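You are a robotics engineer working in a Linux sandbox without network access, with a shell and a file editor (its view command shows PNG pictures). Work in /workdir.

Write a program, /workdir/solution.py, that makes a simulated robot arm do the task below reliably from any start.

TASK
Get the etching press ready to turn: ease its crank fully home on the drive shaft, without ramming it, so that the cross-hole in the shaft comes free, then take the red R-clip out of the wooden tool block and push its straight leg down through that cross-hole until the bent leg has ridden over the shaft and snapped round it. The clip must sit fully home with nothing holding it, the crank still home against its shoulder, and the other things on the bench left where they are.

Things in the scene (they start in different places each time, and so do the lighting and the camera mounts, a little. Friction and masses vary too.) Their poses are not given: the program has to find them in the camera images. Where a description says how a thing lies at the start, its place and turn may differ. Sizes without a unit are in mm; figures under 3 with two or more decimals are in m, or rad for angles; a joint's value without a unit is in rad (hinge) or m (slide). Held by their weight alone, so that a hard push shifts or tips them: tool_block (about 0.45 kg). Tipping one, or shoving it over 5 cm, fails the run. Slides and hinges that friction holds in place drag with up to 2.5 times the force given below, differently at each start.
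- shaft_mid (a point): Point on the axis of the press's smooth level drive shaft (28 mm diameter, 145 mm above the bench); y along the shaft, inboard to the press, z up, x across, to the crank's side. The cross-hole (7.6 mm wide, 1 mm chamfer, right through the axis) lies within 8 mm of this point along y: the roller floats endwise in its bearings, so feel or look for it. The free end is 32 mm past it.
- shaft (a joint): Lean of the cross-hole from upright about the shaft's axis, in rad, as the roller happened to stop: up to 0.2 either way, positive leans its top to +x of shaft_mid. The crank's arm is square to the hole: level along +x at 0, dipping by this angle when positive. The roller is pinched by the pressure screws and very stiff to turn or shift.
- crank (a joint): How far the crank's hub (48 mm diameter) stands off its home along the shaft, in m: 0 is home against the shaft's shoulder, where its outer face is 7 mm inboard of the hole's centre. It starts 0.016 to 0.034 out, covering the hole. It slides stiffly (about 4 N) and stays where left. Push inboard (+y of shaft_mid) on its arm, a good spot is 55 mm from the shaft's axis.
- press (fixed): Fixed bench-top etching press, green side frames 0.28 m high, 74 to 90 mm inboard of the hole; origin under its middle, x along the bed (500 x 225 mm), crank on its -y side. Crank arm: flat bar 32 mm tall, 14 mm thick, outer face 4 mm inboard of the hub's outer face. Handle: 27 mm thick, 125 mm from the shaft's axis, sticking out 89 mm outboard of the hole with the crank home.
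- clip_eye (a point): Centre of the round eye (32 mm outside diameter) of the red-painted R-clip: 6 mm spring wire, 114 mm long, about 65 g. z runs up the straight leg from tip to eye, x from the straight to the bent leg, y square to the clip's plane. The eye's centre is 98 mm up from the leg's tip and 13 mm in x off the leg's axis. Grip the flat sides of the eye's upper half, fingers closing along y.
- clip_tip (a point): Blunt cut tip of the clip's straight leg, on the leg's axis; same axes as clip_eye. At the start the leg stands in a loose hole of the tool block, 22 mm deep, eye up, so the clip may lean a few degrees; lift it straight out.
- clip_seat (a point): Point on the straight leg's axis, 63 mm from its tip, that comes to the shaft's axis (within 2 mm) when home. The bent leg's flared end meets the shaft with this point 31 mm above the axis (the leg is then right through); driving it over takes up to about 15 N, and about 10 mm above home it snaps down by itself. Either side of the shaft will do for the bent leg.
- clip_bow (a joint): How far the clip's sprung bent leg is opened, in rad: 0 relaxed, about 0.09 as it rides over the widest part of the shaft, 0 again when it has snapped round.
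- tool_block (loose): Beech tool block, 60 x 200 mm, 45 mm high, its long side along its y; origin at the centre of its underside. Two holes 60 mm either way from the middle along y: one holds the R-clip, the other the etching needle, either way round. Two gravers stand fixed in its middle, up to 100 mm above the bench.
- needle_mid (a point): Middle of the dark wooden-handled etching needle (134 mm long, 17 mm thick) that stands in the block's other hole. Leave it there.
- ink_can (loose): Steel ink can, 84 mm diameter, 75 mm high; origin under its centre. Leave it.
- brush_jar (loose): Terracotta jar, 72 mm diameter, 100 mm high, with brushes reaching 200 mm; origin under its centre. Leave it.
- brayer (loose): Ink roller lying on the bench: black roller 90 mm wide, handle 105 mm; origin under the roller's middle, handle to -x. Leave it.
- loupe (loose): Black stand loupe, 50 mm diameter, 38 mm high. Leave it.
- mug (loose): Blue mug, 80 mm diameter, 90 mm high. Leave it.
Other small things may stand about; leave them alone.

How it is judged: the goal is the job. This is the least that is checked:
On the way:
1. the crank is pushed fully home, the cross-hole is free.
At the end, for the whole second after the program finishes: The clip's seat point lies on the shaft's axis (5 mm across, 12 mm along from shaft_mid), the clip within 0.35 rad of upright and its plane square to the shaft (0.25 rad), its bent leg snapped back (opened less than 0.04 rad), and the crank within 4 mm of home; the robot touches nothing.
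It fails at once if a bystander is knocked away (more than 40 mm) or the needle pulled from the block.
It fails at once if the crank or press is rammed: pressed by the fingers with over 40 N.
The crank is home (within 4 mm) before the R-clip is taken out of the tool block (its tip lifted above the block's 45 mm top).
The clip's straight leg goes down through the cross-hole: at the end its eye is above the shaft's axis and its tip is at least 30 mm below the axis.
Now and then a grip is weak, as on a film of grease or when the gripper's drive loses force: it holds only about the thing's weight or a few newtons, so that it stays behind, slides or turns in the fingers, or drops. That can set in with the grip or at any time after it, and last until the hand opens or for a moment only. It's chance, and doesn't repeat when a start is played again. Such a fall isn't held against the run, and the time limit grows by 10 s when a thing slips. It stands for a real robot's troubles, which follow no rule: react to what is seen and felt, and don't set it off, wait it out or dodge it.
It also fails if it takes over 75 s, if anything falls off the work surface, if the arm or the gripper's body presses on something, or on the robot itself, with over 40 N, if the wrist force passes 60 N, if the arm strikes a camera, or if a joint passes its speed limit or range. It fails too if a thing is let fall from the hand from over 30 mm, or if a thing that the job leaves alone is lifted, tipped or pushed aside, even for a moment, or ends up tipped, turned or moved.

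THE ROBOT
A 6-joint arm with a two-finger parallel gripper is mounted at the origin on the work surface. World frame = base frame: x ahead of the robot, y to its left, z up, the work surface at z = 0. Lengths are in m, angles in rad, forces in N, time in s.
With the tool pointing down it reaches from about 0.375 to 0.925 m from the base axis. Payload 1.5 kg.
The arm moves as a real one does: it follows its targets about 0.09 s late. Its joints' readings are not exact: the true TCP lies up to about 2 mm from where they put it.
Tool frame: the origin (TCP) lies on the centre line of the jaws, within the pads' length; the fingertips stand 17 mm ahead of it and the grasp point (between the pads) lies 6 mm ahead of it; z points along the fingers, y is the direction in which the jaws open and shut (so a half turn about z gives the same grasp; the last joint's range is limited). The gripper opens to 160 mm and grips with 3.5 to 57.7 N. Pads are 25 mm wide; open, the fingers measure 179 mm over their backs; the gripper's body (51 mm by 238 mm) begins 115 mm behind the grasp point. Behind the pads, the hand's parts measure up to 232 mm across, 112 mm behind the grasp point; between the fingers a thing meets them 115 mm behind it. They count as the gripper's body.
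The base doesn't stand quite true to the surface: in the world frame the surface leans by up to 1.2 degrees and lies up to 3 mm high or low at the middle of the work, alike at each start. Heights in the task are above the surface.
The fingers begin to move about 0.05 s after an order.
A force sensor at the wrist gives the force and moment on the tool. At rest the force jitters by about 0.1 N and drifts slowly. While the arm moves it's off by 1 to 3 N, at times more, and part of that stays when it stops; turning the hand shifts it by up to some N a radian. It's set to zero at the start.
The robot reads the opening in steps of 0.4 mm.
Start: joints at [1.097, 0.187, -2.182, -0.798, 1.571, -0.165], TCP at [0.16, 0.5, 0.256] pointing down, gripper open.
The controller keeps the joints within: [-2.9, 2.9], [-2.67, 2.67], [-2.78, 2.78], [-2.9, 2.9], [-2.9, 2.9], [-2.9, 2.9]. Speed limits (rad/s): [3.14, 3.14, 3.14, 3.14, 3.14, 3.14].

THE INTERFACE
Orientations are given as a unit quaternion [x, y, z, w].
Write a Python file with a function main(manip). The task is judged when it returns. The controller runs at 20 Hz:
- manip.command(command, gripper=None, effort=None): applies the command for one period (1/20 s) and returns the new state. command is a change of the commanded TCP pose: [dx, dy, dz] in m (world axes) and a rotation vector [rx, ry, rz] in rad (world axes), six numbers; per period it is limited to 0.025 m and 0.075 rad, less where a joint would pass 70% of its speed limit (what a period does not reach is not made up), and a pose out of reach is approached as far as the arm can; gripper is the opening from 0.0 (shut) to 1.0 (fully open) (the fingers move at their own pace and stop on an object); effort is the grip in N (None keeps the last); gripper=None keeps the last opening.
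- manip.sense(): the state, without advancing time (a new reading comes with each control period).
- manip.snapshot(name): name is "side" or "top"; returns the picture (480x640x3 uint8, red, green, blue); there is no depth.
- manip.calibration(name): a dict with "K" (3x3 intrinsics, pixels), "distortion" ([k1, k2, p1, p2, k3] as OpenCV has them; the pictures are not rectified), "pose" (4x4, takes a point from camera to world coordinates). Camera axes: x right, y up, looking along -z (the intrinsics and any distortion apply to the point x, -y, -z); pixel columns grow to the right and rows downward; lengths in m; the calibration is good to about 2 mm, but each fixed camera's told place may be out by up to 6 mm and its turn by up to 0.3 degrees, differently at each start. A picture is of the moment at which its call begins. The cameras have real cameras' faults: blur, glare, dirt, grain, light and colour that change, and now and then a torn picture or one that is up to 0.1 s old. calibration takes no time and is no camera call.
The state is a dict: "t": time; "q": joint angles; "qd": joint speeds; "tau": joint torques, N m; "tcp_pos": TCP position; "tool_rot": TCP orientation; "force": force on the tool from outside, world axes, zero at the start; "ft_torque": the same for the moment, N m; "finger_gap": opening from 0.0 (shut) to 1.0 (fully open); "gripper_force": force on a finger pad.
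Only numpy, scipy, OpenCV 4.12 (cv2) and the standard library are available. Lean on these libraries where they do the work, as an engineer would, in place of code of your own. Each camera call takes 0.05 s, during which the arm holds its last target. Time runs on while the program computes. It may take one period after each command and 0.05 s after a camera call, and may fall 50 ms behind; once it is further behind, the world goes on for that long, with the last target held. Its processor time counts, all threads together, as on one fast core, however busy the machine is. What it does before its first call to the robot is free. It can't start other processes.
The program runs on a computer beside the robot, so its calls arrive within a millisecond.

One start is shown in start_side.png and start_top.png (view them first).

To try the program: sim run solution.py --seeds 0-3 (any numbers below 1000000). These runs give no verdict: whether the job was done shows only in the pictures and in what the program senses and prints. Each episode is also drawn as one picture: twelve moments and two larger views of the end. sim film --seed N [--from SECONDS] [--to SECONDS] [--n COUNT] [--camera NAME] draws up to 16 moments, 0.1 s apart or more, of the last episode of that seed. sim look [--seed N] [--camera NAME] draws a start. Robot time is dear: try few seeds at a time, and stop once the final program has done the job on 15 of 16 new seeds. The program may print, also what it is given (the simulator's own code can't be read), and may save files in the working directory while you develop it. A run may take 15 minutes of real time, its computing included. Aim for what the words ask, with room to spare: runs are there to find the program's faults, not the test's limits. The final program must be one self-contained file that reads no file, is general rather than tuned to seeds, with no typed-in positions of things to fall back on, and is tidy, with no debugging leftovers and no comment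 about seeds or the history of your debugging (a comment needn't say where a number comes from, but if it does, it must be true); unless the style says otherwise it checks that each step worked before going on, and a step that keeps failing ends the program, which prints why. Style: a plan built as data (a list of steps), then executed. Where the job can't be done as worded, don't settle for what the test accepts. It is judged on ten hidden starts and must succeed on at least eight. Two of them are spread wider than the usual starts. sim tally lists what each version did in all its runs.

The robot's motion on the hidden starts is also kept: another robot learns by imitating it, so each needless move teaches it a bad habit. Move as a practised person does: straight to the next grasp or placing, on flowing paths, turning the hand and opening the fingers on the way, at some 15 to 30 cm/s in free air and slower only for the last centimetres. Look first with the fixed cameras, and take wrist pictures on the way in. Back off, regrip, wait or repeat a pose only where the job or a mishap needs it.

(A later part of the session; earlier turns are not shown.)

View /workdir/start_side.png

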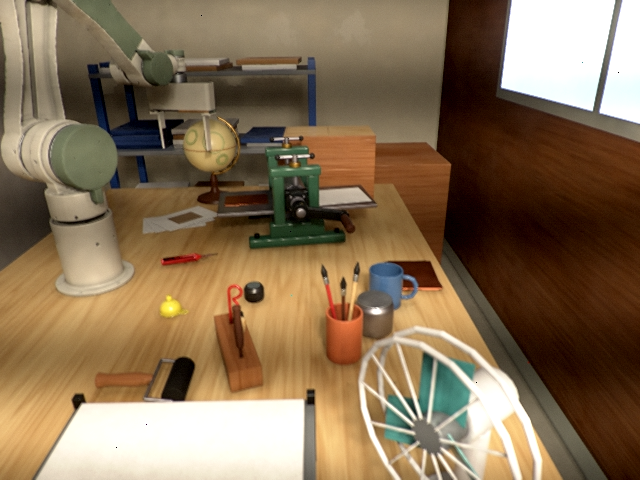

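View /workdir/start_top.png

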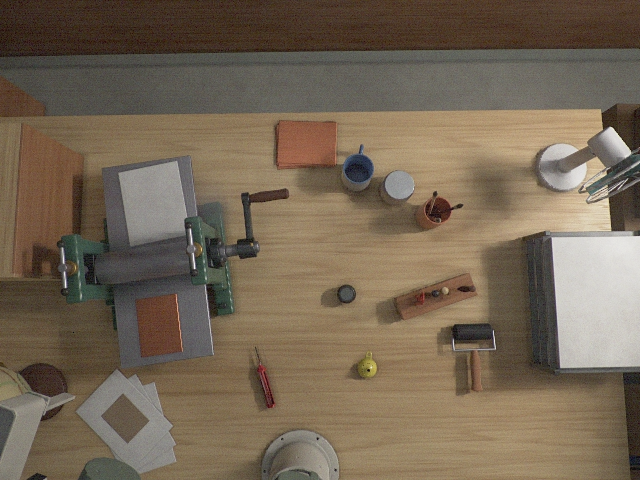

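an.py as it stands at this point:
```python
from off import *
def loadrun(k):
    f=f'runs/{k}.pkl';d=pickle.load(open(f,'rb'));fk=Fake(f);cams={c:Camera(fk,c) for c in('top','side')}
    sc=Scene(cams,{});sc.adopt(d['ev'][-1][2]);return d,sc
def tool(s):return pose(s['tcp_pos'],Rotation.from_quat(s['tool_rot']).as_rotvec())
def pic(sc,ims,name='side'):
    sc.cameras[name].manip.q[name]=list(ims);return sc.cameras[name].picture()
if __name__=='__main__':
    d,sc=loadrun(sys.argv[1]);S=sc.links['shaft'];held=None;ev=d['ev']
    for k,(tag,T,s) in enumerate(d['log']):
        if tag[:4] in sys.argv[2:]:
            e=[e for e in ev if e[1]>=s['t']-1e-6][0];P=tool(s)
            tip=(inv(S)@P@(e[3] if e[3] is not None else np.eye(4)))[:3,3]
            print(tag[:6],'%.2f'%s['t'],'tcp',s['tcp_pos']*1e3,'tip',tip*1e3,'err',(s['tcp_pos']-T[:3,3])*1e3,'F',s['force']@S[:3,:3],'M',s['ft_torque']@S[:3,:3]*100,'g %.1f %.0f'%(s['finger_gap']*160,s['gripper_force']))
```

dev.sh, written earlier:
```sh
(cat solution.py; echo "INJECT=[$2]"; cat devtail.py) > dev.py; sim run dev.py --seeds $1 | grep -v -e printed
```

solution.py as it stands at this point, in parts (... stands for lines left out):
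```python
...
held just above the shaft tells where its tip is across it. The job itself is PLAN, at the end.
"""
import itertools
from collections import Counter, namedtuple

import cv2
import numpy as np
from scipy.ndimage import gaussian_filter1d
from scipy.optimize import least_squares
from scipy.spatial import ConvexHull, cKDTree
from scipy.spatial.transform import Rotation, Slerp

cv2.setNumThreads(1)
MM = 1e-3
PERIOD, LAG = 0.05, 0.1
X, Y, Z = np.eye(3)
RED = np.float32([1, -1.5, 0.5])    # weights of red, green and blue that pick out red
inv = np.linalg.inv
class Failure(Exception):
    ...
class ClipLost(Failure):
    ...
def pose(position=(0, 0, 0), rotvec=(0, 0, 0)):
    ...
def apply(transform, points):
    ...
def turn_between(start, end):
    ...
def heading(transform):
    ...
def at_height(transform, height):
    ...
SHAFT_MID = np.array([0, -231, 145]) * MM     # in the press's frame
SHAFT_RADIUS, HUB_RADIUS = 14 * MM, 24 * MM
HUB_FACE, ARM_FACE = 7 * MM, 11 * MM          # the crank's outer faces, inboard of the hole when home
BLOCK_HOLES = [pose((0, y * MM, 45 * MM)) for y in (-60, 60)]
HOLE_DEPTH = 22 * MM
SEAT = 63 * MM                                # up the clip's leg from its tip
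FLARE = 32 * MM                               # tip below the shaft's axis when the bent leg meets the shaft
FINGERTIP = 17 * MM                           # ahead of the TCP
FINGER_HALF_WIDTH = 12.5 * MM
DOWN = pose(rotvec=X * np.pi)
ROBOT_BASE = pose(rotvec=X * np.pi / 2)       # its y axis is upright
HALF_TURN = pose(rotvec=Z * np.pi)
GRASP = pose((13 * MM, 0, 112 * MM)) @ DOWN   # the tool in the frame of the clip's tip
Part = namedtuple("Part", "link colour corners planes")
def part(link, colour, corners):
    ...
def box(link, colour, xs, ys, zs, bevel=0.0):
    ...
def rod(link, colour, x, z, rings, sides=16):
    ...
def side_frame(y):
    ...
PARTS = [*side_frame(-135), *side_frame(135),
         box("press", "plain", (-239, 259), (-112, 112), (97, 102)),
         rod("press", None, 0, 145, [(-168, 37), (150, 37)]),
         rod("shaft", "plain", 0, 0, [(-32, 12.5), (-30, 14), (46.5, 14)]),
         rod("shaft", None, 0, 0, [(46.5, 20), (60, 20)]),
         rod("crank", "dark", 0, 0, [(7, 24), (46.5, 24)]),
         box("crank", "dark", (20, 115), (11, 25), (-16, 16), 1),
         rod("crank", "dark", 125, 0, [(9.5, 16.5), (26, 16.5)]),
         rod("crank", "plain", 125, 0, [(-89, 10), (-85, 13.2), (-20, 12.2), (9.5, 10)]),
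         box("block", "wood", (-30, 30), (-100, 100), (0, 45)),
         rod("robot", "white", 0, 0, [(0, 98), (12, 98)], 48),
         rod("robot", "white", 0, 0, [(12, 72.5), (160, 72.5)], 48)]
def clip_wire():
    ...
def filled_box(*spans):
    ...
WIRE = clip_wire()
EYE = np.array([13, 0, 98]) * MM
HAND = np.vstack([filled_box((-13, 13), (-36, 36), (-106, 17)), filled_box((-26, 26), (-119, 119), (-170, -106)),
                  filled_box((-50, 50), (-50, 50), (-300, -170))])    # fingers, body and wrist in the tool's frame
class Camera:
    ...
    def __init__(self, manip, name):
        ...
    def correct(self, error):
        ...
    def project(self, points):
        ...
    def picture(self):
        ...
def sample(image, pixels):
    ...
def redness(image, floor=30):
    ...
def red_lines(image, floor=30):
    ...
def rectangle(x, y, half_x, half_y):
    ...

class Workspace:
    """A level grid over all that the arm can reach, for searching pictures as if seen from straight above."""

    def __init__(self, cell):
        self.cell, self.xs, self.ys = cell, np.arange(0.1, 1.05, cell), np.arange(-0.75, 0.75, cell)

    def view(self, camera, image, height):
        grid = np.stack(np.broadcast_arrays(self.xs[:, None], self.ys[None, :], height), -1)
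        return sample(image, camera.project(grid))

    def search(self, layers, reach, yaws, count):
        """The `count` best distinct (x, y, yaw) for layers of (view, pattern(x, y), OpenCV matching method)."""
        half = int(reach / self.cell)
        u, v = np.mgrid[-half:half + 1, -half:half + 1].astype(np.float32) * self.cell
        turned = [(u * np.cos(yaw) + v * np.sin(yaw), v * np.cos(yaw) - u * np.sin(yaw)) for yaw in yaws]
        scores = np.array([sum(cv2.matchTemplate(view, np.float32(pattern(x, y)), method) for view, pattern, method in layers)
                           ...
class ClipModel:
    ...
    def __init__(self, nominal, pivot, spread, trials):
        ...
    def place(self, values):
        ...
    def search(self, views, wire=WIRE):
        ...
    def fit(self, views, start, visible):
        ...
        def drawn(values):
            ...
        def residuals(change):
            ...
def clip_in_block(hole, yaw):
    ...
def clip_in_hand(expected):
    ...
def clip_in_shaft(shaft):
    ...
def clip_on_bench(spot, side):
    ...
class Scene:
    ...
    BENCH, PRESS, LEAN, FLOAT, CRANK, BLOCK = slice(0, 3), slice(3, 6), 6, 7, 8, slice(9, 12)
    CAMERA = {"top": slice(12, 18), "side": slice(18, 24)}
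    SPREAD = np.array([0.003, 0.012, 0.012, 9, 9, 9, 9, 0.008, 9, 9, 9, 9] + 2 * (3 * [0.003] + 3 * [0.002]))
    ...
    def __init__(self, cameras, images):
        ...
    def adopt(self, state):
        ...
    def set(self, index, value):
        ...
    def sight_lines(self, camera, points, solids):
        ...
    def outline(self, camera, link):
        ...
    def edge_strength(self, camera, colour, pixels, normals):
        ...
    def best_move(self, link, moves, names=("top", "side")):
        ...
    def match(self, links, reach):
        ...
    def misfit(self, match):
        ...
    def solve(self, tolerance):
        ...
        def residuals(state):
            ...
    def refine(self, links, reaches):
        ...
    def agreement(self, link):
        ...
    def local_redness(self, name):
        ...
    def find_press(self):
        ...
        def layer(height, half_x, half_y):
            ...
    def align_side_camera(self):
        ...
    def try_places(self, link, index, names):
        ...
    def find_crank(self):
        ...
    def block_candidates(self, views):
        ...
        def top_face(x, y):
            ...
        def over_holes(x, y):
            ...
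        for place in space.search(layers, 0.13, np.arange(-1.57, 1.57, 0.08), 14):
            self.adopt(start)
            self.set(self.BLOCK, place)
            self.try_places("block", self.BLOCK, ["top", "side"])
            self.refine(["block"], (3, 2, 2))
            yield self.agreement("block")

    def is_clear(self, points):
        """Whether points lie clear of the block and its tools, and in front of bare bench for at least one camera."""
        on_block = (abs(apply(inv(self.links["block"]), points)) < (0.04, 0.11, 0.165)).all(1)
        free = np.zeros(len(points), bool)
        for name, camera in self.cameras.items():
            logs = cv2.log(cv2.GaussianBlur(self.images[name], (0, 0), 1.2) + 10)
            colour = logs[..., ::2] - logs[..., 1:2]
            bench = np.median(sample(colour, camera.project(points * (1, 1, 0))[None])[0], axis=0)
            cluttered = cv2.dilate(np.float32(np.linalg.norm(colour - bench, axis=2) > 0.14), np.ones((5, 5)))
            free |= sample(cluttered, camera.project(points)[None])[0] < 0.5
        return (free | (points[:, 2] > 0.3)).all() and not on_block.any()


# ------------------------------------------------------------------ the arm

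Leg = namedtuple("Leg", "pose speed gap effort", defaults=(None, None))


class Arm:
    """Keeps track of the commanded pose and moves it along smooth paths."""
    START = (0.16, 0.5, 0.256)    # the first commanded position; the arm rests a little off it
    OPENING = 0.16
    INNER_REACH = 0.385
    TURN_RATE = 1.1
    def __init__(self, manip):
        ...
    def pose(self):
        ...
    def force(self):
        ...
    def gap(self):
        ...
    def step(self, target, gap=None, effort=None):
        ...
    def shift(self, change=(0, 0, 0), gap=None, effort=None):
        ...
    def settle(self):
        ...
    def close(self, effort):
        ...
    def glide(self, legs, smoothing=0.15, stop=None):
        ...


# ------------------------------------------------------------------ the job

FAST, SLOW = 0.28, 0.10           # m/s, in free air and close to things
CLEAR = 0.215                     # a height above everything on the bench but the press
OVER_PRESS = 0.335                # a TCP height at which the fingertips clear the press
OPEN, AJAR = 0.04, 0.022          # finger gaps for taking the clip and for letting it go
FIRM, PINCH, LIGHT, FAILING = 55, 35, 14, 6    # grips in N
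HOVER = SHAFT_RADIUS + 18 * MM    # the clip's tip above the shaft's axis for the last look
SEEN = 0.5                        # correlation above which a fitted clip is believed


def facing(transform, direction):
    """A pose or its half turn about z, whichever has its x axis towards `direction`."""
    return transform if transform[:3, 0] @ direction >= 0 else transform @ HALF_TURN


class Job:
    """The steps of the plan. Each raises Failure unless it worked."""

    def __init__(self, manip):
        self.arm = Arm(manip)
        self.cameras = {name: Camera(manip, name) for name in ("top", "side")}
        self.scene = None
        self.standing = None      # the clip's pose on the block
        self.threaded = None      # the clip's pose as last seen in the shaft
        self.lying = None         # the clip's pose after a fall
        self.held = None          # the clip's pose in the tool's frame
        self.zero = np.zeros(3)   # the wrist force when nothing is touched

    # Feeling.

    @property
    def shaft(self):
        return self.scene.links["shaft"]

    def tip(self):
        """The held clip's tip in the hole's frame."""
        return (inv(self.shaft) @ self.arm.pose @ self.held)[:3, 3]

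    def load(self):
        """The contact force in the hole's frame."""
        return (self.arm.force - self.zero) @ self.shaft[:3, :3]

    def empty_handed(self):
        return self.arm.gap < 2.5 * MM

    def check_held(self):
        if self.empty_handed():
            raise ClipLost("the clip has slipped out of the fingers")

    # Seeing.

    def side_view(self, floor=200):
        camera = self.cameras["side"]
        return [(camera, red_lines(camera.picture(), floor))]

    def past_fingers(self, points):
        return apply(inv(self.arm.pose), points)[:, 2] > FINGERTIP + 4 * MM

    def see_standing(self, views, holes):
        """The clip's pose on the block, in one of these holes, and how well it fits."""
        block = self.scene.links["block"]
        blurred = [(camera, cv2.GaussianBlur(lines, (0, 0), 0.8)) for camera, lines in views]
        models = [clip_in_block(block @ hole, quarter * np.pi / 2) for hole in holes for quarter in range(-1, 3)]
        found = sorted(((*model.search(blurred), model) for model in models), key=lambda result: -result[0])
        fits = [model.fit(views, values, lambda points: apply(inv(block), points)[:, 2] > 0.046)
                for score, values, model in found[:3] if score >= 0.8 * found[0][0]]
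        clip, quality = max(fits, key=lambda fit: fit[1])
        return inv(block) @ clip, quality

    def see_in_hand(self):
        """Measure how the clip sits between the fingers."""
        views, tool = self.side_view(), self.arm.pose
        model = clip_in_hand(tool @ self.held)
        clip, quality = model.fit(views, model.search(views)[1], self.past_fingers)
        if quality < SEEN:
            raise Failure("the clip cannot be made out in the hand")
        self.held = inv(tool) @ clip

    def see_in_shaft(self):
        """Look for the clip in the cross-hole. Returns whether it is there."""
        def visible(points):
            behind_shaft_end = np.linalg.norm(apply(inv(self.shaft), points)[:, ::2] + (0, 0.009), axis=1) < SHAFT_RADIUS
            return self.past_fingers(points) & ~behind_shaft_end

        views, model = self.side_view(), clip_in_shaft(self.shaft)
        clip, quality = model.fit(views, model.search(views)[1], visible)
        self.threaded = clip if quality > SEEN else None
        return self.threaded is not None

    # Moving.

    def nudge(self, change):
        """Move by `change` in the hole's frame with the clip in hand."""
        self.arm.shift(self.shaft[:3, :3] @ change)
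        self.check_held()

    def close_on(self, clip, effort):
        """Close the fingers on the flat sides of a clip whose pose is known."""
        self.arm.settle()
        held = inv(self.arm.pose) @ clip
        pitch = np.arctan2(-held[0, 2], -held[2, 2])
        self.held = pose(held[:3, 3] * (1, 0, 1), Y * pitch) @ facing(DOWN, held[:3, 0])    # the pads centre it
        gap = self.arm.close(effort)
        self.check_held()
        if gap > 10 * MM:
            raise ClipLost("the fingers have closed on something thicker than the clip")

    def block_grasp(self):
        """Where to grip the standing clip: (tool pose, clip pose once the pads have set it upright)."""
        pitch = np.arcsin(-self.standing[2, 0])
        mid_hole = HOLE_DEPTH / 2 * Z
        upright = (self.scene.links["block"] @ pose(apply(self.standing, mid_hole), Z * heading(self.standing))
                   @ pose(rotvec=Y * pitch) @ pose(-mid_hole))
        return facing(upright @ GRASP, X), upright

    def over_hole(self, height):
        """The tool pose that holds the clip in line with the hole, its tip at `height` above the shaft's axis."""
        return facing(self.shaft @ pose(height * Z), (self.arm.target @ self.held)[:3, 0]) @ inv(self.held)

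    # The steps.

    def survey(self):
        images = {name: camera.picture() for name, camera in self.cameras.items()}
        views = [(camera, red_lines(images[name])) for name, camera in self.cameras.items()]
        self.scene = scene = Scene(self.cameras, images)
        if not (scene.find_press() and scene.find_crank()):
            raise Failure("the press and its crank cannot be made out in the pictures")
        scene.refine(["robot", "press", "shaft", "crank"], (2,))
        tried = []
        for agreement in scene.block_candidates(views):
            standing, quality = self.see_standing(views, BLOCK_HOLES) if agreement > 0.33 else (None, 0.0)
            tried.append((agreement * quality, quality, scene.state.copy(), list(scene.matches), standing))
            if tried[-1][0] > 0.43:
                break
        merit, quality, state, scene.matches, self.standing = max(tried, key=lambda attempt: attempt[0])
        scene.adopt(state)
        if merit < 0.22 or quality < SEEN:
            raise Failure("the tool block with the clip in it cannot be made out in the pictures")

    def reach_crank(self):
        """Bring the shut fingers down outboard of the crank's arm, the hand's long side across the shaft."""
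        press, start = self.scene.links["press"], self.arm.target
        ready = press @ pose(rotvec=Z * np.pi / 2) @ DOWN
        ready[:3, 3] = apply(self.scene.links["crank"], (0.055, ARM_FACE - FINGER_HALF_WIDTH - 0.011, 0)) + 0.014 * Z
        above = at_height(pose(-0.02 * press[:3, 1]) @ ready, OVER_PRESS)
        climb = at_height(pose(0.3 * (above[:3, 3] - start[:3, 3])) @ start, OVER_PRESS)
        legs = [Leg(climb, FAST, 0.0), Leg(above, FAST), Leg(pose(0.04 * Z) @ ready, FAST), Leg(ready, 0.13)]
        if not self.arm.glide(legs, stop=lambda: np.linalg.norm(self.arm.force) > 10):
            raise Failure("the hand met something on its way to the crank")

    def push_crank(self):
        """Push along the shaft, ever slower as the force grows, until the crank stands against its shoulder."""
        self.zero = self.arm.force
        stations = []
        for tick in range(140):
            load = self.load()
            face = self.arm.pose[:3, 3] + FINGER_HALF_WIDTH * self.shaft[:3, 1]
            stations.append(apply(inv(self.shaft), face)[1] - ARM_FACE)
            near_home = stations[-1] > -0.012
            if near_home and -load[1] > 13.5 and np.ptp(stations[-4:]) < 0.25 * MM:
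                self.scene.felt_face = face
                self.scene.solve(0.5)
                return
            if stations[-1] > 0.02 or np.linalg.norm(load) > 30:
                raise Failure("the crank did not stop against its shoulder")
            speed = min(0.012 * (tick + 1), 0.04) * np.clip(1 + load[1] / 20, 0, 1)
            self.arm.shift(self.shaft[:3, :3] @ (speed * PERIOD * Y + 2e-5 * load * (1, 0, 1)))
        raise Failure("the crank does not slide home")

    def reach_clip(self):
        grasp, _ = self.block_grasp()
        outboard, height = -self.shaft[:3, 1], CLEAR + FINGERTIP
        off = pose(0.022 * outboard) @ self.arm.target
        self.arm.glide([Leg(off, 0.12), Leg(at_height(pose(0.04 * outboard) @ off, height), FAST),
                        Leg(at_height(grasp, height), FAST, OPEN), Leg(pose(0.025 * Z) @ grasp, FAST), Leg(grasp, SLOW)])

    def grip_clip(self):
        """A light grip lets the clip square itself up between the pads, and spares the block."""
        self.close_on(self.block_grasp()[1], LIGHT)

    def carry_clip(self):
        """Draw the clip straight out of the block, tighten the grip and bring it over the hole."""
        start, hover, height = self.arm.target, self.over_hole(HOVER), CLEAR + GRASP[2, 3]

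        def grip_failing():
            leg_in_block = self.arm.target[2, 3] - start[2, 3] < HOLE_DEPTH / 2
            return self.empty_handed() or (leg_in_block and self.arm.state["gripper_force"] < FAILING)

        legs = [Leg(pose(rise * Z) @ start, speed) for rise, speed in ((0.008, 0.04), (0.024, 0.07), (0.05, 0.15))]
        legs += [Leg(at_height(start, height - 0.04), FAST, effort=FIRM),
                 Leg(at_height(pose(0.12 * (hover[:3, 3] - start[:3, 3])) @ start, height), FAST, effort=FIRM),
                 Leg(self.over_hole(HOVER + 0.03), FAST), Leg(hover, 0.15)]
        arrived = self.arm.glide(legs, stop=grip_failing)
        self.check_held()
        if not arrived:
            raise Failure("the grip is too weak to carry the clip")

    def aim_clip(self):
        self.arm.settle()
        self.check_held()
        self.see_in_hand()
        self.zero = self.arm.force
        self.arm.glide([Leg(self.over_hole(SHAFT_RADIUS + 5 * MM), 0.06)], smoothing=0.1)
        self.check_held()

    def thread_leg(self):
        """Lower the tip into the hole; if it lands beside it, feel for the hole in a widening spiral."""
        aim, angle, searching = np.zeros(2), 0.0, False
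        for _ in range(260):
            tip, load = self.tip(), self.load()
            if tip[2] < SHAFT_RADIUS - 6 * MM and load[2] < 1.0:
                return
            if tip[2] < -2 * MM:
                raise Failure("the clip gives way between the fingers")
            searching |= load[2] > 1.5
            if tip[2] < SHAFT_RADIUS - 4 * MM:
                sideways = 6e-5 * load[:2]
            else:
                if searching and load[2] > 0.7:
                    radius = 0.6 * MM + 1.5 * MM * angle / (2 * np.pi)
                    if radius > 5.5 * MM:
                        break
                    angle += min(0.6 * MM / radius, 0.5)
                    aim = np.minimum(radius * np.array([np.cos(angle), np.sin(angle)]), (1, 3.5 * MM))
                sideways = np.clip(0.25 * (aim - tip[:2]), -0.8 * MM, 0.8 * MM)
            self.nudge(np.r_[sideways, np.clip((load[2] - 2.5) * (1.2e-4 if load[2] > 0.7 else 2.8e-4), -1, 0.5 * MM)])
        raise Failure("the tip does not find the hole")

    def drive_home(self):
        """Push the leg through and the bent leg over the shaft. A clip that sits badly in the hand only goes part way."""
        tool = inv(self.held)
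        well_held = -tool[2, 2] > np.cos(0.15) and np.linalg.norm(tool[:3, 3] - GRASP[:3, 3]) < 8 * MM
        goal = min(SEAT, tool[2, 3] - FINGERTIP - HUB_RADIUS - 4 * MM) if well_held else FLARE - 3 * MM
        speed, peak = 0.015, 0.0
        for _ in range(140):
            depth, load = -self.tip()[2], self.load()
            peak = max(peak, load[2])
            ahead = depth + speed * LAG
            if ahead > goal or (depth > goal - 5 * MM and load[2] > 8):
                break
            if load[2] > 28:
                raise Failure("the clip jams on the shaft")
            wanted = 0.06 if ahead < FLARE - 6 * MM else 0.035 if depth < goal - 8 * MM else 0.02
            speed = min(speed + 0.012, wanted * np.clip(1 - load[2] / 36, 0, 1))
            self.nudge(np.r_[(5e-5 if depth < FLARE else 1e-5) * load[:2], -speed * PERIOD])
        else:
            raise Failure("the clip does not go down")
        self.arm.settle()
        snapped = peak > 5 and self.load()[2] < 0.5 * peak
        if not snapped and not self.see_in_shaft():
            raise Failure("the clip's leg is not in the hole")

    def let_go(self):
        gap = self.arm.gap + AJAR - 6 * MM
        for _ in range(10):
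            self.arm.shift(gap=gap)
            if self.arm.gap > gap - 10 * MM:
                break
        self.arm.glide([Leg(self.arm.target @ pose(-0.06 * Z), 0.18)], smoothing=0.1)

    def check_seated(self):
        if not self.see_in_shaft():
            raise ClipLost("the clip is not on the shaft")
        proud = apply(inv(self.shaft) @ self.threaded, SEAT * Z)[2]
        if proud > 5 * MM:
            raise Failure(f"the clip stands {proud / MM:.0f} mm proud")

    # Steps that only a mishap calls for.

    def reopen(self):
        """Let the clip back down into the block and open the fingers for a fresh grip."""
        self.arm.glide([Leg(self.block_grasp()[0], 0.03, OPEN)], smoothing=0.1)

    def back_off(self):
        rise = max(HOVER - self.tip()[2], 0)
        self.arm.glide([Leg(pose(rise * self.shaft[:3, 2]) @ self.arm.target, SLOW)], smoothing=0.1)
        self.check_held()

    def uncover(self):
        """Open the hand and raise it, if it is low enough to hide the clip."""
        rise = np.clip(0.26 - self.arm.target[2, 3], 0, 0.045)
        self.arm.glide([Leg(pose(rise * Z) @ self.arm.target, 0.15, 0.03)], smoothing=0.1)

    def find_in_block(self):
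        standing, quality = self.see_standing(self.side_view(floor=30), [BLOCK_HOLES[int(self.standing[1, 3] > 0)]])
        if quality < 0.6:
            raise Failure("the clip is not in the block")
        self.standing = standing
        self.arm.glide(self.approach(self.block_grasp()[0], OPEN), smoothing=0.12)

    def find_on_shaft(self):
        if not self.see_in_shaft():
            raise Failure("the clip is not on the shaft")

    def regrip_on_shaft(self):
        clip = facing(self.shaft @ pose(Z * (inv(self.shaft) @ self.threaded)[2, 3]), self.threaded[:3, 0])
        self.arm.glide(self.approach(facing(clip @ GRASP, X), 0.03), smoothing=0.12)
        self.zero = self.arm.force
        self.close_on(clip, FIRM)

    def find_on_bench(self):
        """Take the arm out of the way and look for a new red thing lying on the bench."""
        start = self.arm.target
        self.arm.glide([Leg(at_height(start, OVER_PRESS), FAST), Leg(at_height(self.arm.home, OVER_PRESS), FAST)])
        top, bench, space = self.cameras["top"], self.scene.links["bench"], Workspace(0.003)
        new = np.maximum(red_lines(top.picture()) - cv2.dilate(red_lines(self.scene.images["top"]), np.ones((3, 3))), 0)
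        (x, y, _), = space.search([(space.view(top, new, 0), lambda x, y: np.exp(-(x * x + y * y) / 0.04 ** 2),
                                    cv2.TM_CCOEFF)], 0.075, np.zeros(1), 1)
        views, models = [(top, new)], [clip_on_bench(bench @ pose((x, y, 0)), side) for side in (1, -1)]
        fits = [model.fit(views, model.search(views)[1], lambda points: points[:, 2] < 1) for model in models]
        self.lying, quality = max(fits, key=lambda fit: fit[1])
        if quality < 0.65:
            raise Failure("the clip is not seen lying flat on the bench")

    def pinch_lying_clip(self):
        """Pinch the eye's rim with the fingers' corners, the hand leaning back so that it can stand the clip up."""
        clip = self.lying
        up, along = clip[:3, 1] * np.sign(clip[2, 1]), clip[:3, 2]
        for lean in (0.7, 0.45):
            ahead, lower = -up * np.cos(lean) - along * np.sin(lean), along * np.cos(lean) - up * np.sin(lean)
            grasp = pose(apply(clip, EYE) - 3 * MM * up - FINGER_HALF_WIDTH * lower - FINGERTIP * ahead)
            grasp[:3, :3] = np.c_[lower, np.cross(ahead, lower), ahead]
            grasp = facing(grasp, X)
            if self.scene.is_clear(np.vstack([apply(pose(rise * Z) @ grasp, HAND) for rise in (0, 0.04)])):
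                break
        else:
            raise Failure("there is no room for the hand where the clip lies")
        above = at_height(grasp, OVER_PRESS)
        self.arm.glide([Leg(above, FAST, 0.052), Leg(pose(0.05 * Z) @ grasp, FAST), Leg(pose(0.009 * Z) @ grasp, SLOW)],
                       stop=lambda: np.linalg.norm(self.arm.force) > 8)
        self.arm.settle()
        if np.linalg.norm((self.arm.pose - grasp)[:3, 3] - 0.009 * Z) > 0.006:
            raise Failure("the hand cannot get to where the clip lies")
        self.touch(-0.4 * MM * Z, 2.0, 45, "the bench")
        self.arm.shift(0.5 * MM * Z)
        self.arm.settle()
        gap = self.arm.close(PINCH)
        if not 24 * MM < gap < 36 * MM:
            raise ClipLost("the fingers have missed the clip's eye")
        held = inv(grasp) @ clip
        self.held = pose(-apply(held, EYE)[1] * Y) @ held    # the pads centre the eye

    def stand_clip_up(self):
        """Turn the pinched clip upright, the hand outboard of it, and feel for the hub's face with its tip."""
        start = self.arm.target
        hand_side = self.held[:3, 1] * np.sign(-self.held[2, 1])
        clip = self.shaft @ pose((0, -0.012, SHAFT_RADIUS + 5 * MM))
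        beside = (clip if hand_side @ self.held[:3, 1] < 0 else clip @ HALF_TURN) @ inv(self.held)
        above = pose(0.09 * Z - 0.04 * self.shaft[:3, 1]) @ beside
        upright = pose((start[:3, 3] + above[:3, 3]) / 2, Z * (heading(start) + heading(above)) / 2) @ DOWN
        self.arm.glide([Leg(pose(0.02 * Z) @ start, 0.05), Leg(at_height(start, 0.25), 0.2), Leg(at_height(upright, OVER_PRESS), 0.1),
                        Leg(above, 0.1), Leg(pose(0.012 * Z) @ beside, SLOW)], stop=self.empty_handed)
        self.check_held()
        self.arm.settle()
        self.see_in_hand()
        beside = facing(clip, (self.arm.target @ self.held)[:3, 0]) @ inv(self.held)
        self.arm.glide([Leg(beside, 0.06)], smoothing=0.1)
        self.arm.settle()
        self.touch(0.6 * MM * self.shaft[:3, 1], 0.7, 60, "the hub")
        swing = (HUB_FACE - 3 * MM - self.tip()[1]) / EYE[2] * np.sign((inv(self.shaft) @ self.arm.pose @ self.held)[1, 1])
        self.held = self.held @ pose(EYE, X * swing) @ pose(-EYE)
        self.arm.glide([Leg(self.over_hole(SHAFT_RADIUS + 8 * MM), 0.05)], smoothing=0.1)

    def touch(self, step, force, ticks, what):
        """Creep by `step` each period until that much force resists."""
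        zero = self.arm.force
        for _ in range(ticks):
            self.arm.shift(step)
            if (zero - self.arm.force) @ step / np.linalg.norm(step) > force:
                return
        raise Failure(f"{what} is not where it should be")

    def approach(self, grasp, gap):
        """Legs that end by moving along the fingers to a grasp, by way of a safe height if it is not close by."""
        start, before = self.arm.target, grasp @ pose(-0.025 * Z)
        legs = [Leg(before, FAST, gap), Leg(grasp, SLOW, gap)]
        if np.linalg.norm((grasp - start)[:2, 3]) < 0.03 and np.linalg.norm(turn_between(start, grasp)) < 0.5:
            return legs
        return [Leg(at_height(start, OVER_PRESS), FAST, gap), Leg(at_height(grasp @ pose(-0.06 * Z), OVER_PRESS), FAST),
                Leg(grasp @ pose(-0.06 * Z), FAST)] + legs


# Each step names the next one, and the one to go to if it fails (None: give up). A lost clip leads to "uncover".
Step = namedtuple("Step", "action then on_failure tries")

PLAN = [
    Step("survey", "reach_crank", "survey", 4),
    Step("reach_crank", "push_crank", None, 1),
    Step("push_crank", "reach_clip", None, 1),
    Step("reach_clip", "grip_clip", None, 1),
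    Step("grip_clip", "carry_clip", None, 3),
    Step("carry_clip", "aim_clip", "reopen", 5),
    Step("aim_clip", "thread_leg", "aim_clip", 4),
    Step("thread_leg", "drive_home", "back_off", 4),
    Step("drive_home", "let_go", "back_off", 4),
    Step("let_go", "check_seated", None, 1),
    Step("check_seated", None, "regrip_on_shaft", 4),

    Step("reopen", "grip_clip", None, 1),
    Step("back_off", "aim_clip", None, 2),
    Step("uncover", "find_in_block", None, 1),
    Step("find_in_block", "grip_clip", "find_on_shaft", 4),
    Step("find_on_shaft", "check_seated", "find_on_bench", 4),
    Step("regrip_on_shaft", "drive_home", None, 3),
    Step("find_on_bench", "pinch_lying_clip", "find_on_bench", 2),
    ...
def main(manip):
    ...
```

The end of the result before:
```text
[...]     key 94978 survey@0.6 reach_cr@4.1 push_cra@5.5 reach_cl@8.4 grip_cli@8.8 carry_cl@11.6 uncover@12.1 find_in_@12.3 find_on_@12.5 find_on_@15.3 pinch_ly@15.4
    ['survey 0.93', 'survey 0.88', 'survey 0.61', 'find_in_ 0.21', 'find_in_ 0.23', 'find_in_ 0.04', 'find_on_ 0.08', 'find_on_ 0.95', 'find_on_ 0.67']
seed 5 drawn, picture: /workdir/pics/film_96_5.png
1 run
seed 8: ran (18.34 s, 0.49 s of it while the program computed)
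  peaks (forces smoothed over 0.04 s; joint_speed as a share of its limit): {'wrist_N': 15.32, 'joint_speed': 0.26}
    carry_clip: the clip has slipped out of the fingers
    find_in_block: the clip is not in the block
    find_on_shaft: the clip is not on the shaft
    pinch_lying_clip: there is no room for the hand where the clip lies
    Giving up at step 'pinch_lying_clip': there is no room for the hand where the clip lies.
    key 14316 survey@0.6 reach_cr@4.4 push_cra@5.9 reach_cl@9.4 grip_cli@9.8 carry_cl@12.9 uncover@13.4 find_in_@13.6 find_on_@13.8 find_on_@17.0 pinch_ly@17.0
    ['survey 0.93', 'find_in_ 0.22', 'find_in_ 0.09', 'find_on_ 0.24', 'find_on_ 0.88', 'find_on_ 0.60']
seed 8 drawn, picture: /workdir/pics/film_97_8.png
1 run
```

```bash
cd /workdir; cat > t11.py <<'E'
from an import *
T=[]
for k in sys.argv[1:]:
    d,sc=loadrun(k);fk=sc.cameras['top'].manip
    sc.images={n:c.picture() for n,c in sc.cameras.items()}
    now=pic(sc,[p[3] for p in d['pics'] if p[1]=='top'][-3:],'top');T.append(now[...,::-1].astype(np.uint8))
    for name,camera in sc.cameras.items():
        logs = cv2.log(cv2.GaussianBlur(sc.images[name], (0, 0), 1.2) + 10);colour = logs[..., ::2] - logs[..., 1:2]
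        pts=np.array([(x,y,0) for x in np.arange(.3,.7,.02) for y in np.arange(-.3,.1,.02)])
        bench = np.median(sample(colour, camera.project(pts)[None])[0], axis=0)
        o=sc.images[name][...,::-1].astype(np.uint8).copy();m=cv2.dilate(np.float32(np.linalg.norm(colour - bench, axis=2) > 0.14), np.ones((5, 5)))>0;o[m,0]=255;T.append(o)
sheet(T,3,'pics/a.png')
E
python3 t11.py 94978 14316
```

View /workdir/pics/a.png

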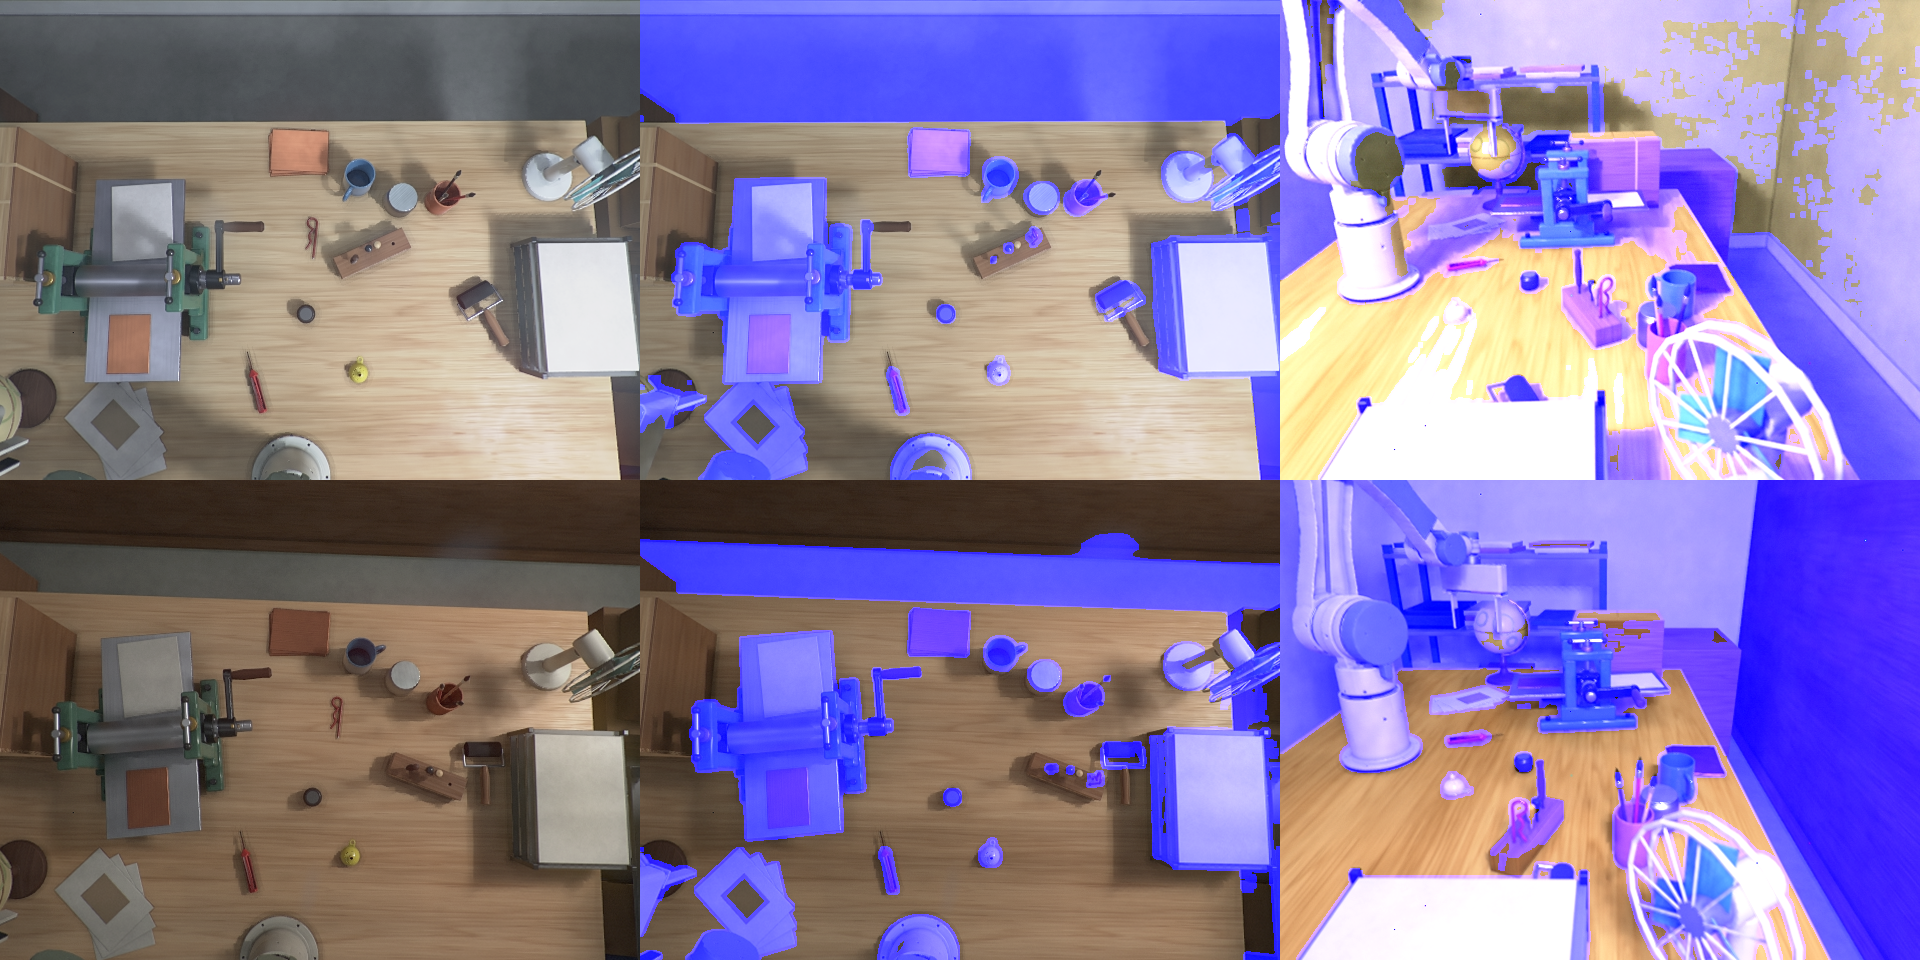

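```bash
cd /workdir; python3 - <<'E'
s=open('solution.py').read()
a=s.index("    def is_clear");b=s.index("# ------------------------------------------------------------------ the arm")
s=s[:a]+'''    def height_map(self, space):
        """An upper bound on the height of what stands on the bench, from where neither camera sees bare wood."""
        def standing(masks, heights, margin):
            views = [space.view(self.cameras[name], np.float32(mask), h) for name, mask in masks.items() for h in heights]
            return distance_transform_edt(np.min(views, axis=0) < 0.5) * space.cell < margin

        cluttered = {}
        for name, camera in self.cameras.items():
            logs = cv2.log(cv2.GaussianBlur(self.images[name], (0, 0), 1.2) + 10)
            colour = logs[..., ::2] - logs[..., 1:2]
            wood = np.median(space.view(camera, colour, 0)[space.in_reach], axis=0)
            cluttered[name] = np.linalg.norm(colour - wood, axis=2) > 0.14
        terracotta = {name: self.local_redness(name) > 0.15 for name in self.cameras}
        heights = np.max([0.04 * standing(cluttered, (0.005, 0.015), 0.012),
                          0.10 * standing(cluttered, (0.02, 0.04, 0.06), 0.015),
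                          0.20 * standing(terracotta, (0.03, 0.06, 0.09), 0.07)], axis=0)
        for link, centre, half_size, height in (("block", (0, 0), (0.04, 0.11), 0.16), ("crank", (0.06, -0.01), (0.1, 0.09), 0.19),
                                                ("press", (0, 0), (0.085, 0.17), 0.285), ("press", (0, 0), (0.27, 0.165), 0.11)):
            inside = (abs(apply(inv(self.links[link]), space.grid(0))[..., :2] - centre) < half_size).all(-1)
            heights[inside] = np.maximum(heights[inside], height)
        return heights


'''+s[b:]
s=s.replace("import gaussian_filter1d","import distance_transform_edt, gaussian_filter1d, map_coordinates")
s=s.replace('''
    def view(self, camera, image, height):
        grid = np.stack(np.broadcast_arrays(self.xs[:, None], self.ys[None, :], height), -1)
        return sample(image, camera.project(grid))
''','''        self.in_reach = (abs(np.hypot(self.xs[:, None], self.ys) - 0.55) < 0.17) & (abs(self.ys) < self.xs[:, None])

    def grid(self, height):
        return np.stack(np.broadcast_arrays(self.xs[:, None], self.ys, height), -1)

    def view(self, camera, image, height):
        return sample(image, camera.project(self.grid(height)))

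    def lookup(self, view, points):
        return map_coordinates(view, (points[:, :2] - (self.xs[0], self.ys[0])).T / self.cell, order=0, mode="nearest")
''')
a=s.index("    def pinch_lying_clip");b=s.index("    def stand_clip_up")
s=s[:a]+'''    def has_room(self, clip, lean):
        """Whether the hand can reach a lying clip with this lean and keep clear of everything else."""
        grasp = rim_grasp(clip, lean)
        points = np.vstack([apply(grasp, HAND), apply(clip, WIRE)])
        below = self.space.lookup(self.heights, points)
        reach = np.linalg.norm(apply(grasp, [(0, 0, 0), (0, 0, -0.3)])[:, :2], axis=1)
        return ((below == 0) | (points[:, 2] > below + 5 * MM)).all() and 0.375 < reach.min() and reach.max() < 0.85

    def set_down_at(self, grasp, legs):
        """Follow the legs to above a pose on the bench, then feel for the bench and stop just clear of it."""
        legs = legs + [Leg(pose(0.05 * Z) @ grasp, FAST), Leg(pose(0.008 * Z) @ grasp, SLOW)]
        if not self.arm.glide(legs, stop=lambda: np.linalg.norm(self.arm.force) > 8):
            raise Failure("the hand met something on its way to the bench")
        self.arm.settle()
        self.touch(-0.6 * MM * Z, 2.0, 30, "the bench")
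        self.arm.glide([Leg(pose(max(self.arm.pose[2, 3] - self.arm.target[2, 3], 0) * Z + 0.5 * MM * Z) @ self.arm.target, SLOW)], 0.05)

    def pinch(self, lean):
        grasp = rim_grasp(self.lying, lean)
        start = self.arm.target
        height = OVER_PRESS if start[2, 3] > 0.1 else CLEAR + FINGERTIP
        self.set_down_at(grasp, [Leg(at_height(start, height), FAST, 0.052), Leg(at_height(grasp, height), FAST)])
        if not 24 * MM < self.arm.close(PINCH) < 36 * MM:
            raise ClipLost("the fingers have missed the clip's eye")
        held = inv(grasp) @ self.lying
        self.held = pose(-apply(held, EYE)[1] * Y) @ held    # the pads centre the eye

    def make_room(self):
        """If a leaning hand has no room at the clip, move the clip with an upright one to the nearest place that has."""
        if self.has_room(self.lying, LEAN):
            return
        if not self.has_room(self.lying, 0):
            raise Failure("there is no room for the hand where the clip lies")
        eye, start_heading = apply(self.lying, EYE), heading(rim_grasp(self.lying, 0))
        shifts = np.arange(-0.21, 0.211, 0.03)
        moves = sorted(itertools.product(shifts, shifts, np.arange(-4, 5) * np.pi / 6), key=lambda m: np.hypot(*m[:2]) + 0.04 * abs(m[2]))
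        bench = self.scene.links["bench"][:3, :3]
        for x, y, turn in moves:
            move = pose(eye + bench @ (x, y, 0), bench @ Z * turn) @ pose(-eye)
            if abs(start_heading + turn) < 2 and self.has_room(move @ self.lying, LEAN) and self.has_room(move @ self.lying, 0):
                break
        else:
            raise Failure("there is no free place on the bench to take the clip up from")
        self.pinch(0)
        start, grasp = self.arm.target, move @ rim_grasp(self.lying, 0)
        self.set_down_at(grasp, [Leg(pose(0.02 * Z) @ start, 0.06), Leg(at_height(start, CLEAR), FAST), Leg(at_height(grasp, CLEAR), FAST)])
        self.check_held()
        self.lying = move @ self.lying
        self.open_by(20 * MM)

    def pinch_lying_clip(self):
        self.pinch(LEAN)

'''+s[b:]
s=s.replace('''class Job:
''','''def rim_grasp(clip, lean):
    """The tool pose that pinches a lying clip across its eye, fingertips on the bench, leaning away from the tip."""
    up, along = clip[:3, 1] * np.sign(clip[2, 1]), clip[:3, 2]
    ahead, lower = -up * np.cos(lean) - along * np.sin(lean), along * np.cos(lean) - up * np.sin(lean)
    grasp = pose(apply(clip, EYE) - 3 * MM * up - FINGERTIP * ahead - (FINGER_HALF_WIDTH if lean else 0) * lower)
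    grasp[:3, :3] = np.c_[lower, np.cross(ahead, lower), ahead]
    return facing(grasp, X)


class Job:
''')
s=s.replace("SEEN = 0.5  ","LEAN = 0.7                        # of a hand that takes up a lying clip, so that it can stand it upright\nSEEN = 0.5  ")
s=s.replace('''            raise Failure("the clip is not seen lying flat on the bench")
''','''            raise Failure("the clip is not seen lying flat on the bench")
        self.heights = self.scene.height_map(self.space)
''').replace('''top, bench, space = self.cameras["top"], self.scene.links["bench"], Workspace(0.003)''','''top, bench, space = self.cameras["top"], self.scene.links["bench"], self.space''')
s=s.replace('''        self.scene = None
''','''        self.scene = None
        self.space, self.heights = Workspace(0.004), None
''')
s=s.replace('''        gap = self.arm.gap + AJAR - 6 * MM
        for _ in range(10):
            self.arm.shift(gap=gap)
            if self.arm.gap > gap - 10 * MM:
                break
''','''        self.open_by(16 * MM)
''').replace('''    def close_on(self''','''    def open_by(self, amount):
        gap = self.arm.gap + amount
        for _ in range(10):
            self.arm.shift(gap=gap)
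            if self.arm.gap > gap - amount / 2:
                break

    def close_on(self''').replace("OPEN, AJAR = 0.04, 0.022          # finger gaps for taking the clip and for letting it go","OPEN = 0.04                       # the finger gap for taking the clip")
s=s.replace('''Step("find_on_bench", "pinch_lying_clip", "find_on_bench", 2),''','''Step("find_on_bench", "make_room", "find_on_bench", 2),
    Step("make_room", "pinch_lying_clip", None, 3),''')
open('solution.py','w').write(s)
E
cat > t11.py <<'E'
from an import *
T=[]
for k in sys.argv[1:]:
    d,sc=loadrun(k)
    sc.images={n:c.picture() for n,c in sc.cameras.items()};sp=Workspace(.004);H=sc.height_map(sp)
    v=sp.view(sc.cameras['top'],sc.images['top'],0.03)[...,::-1];v[...,0]=np.where(H>0,80+H*600,v[...,0]*.3);v[...,1]*=np.where(H>0,.5,1);T.append(cv2.resize(v[::-1,::-1].clip(0,255).astype(np.uint8),None,fx=1.6,fy=1.6))
sheet(T,3,'pics/a.png')
E
python3 t11.py 94978 14316 68802 11043 62472 4368 ;sh dev.sh 5-5 "(0.1,'carry_clip',42,8)"
```

View /workdir/pics/a.png

```text
seed 5: ran (16.76 s, 0.61 s of it while the program computed)
  peaks (forces smoothed over 0.04 s; joint_speed as a share of its limit): {'wrist_N': 18.46, 'joint_speed': 0.28}
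    carry_clip: the clip has slipped out of the fingers
    find_in_block: the clip is not in the block
    find_on_shaft: the clip is not on the shaft
    make_room: there is no room for the hand where the clip lies
    Giving up at step 'make_room': there is no room for the hand where the clip lies.
    key 94978 survey@0.6 reach_cr@4.1 push_cra@5.5 reach_cl@8.4 grip_cli@8.8 carry_cl@11.6 uncover@12.1 find_in_@12.3 find_on_@12.5 find_on_@15.5 make_roo@15.5
    ['survey 0.93', 'survey 0.88', 'survey 0.61', 'find_in_ 0.22', 'find_in_ 0.07', 'find_in_ 0.06', 'find_on_ 0.36', 'find_on_ 0.95', 'find_on_ 0.63']
seed 5 drawn, picture: /workdir/pics/film_98_5.png
1 run
```

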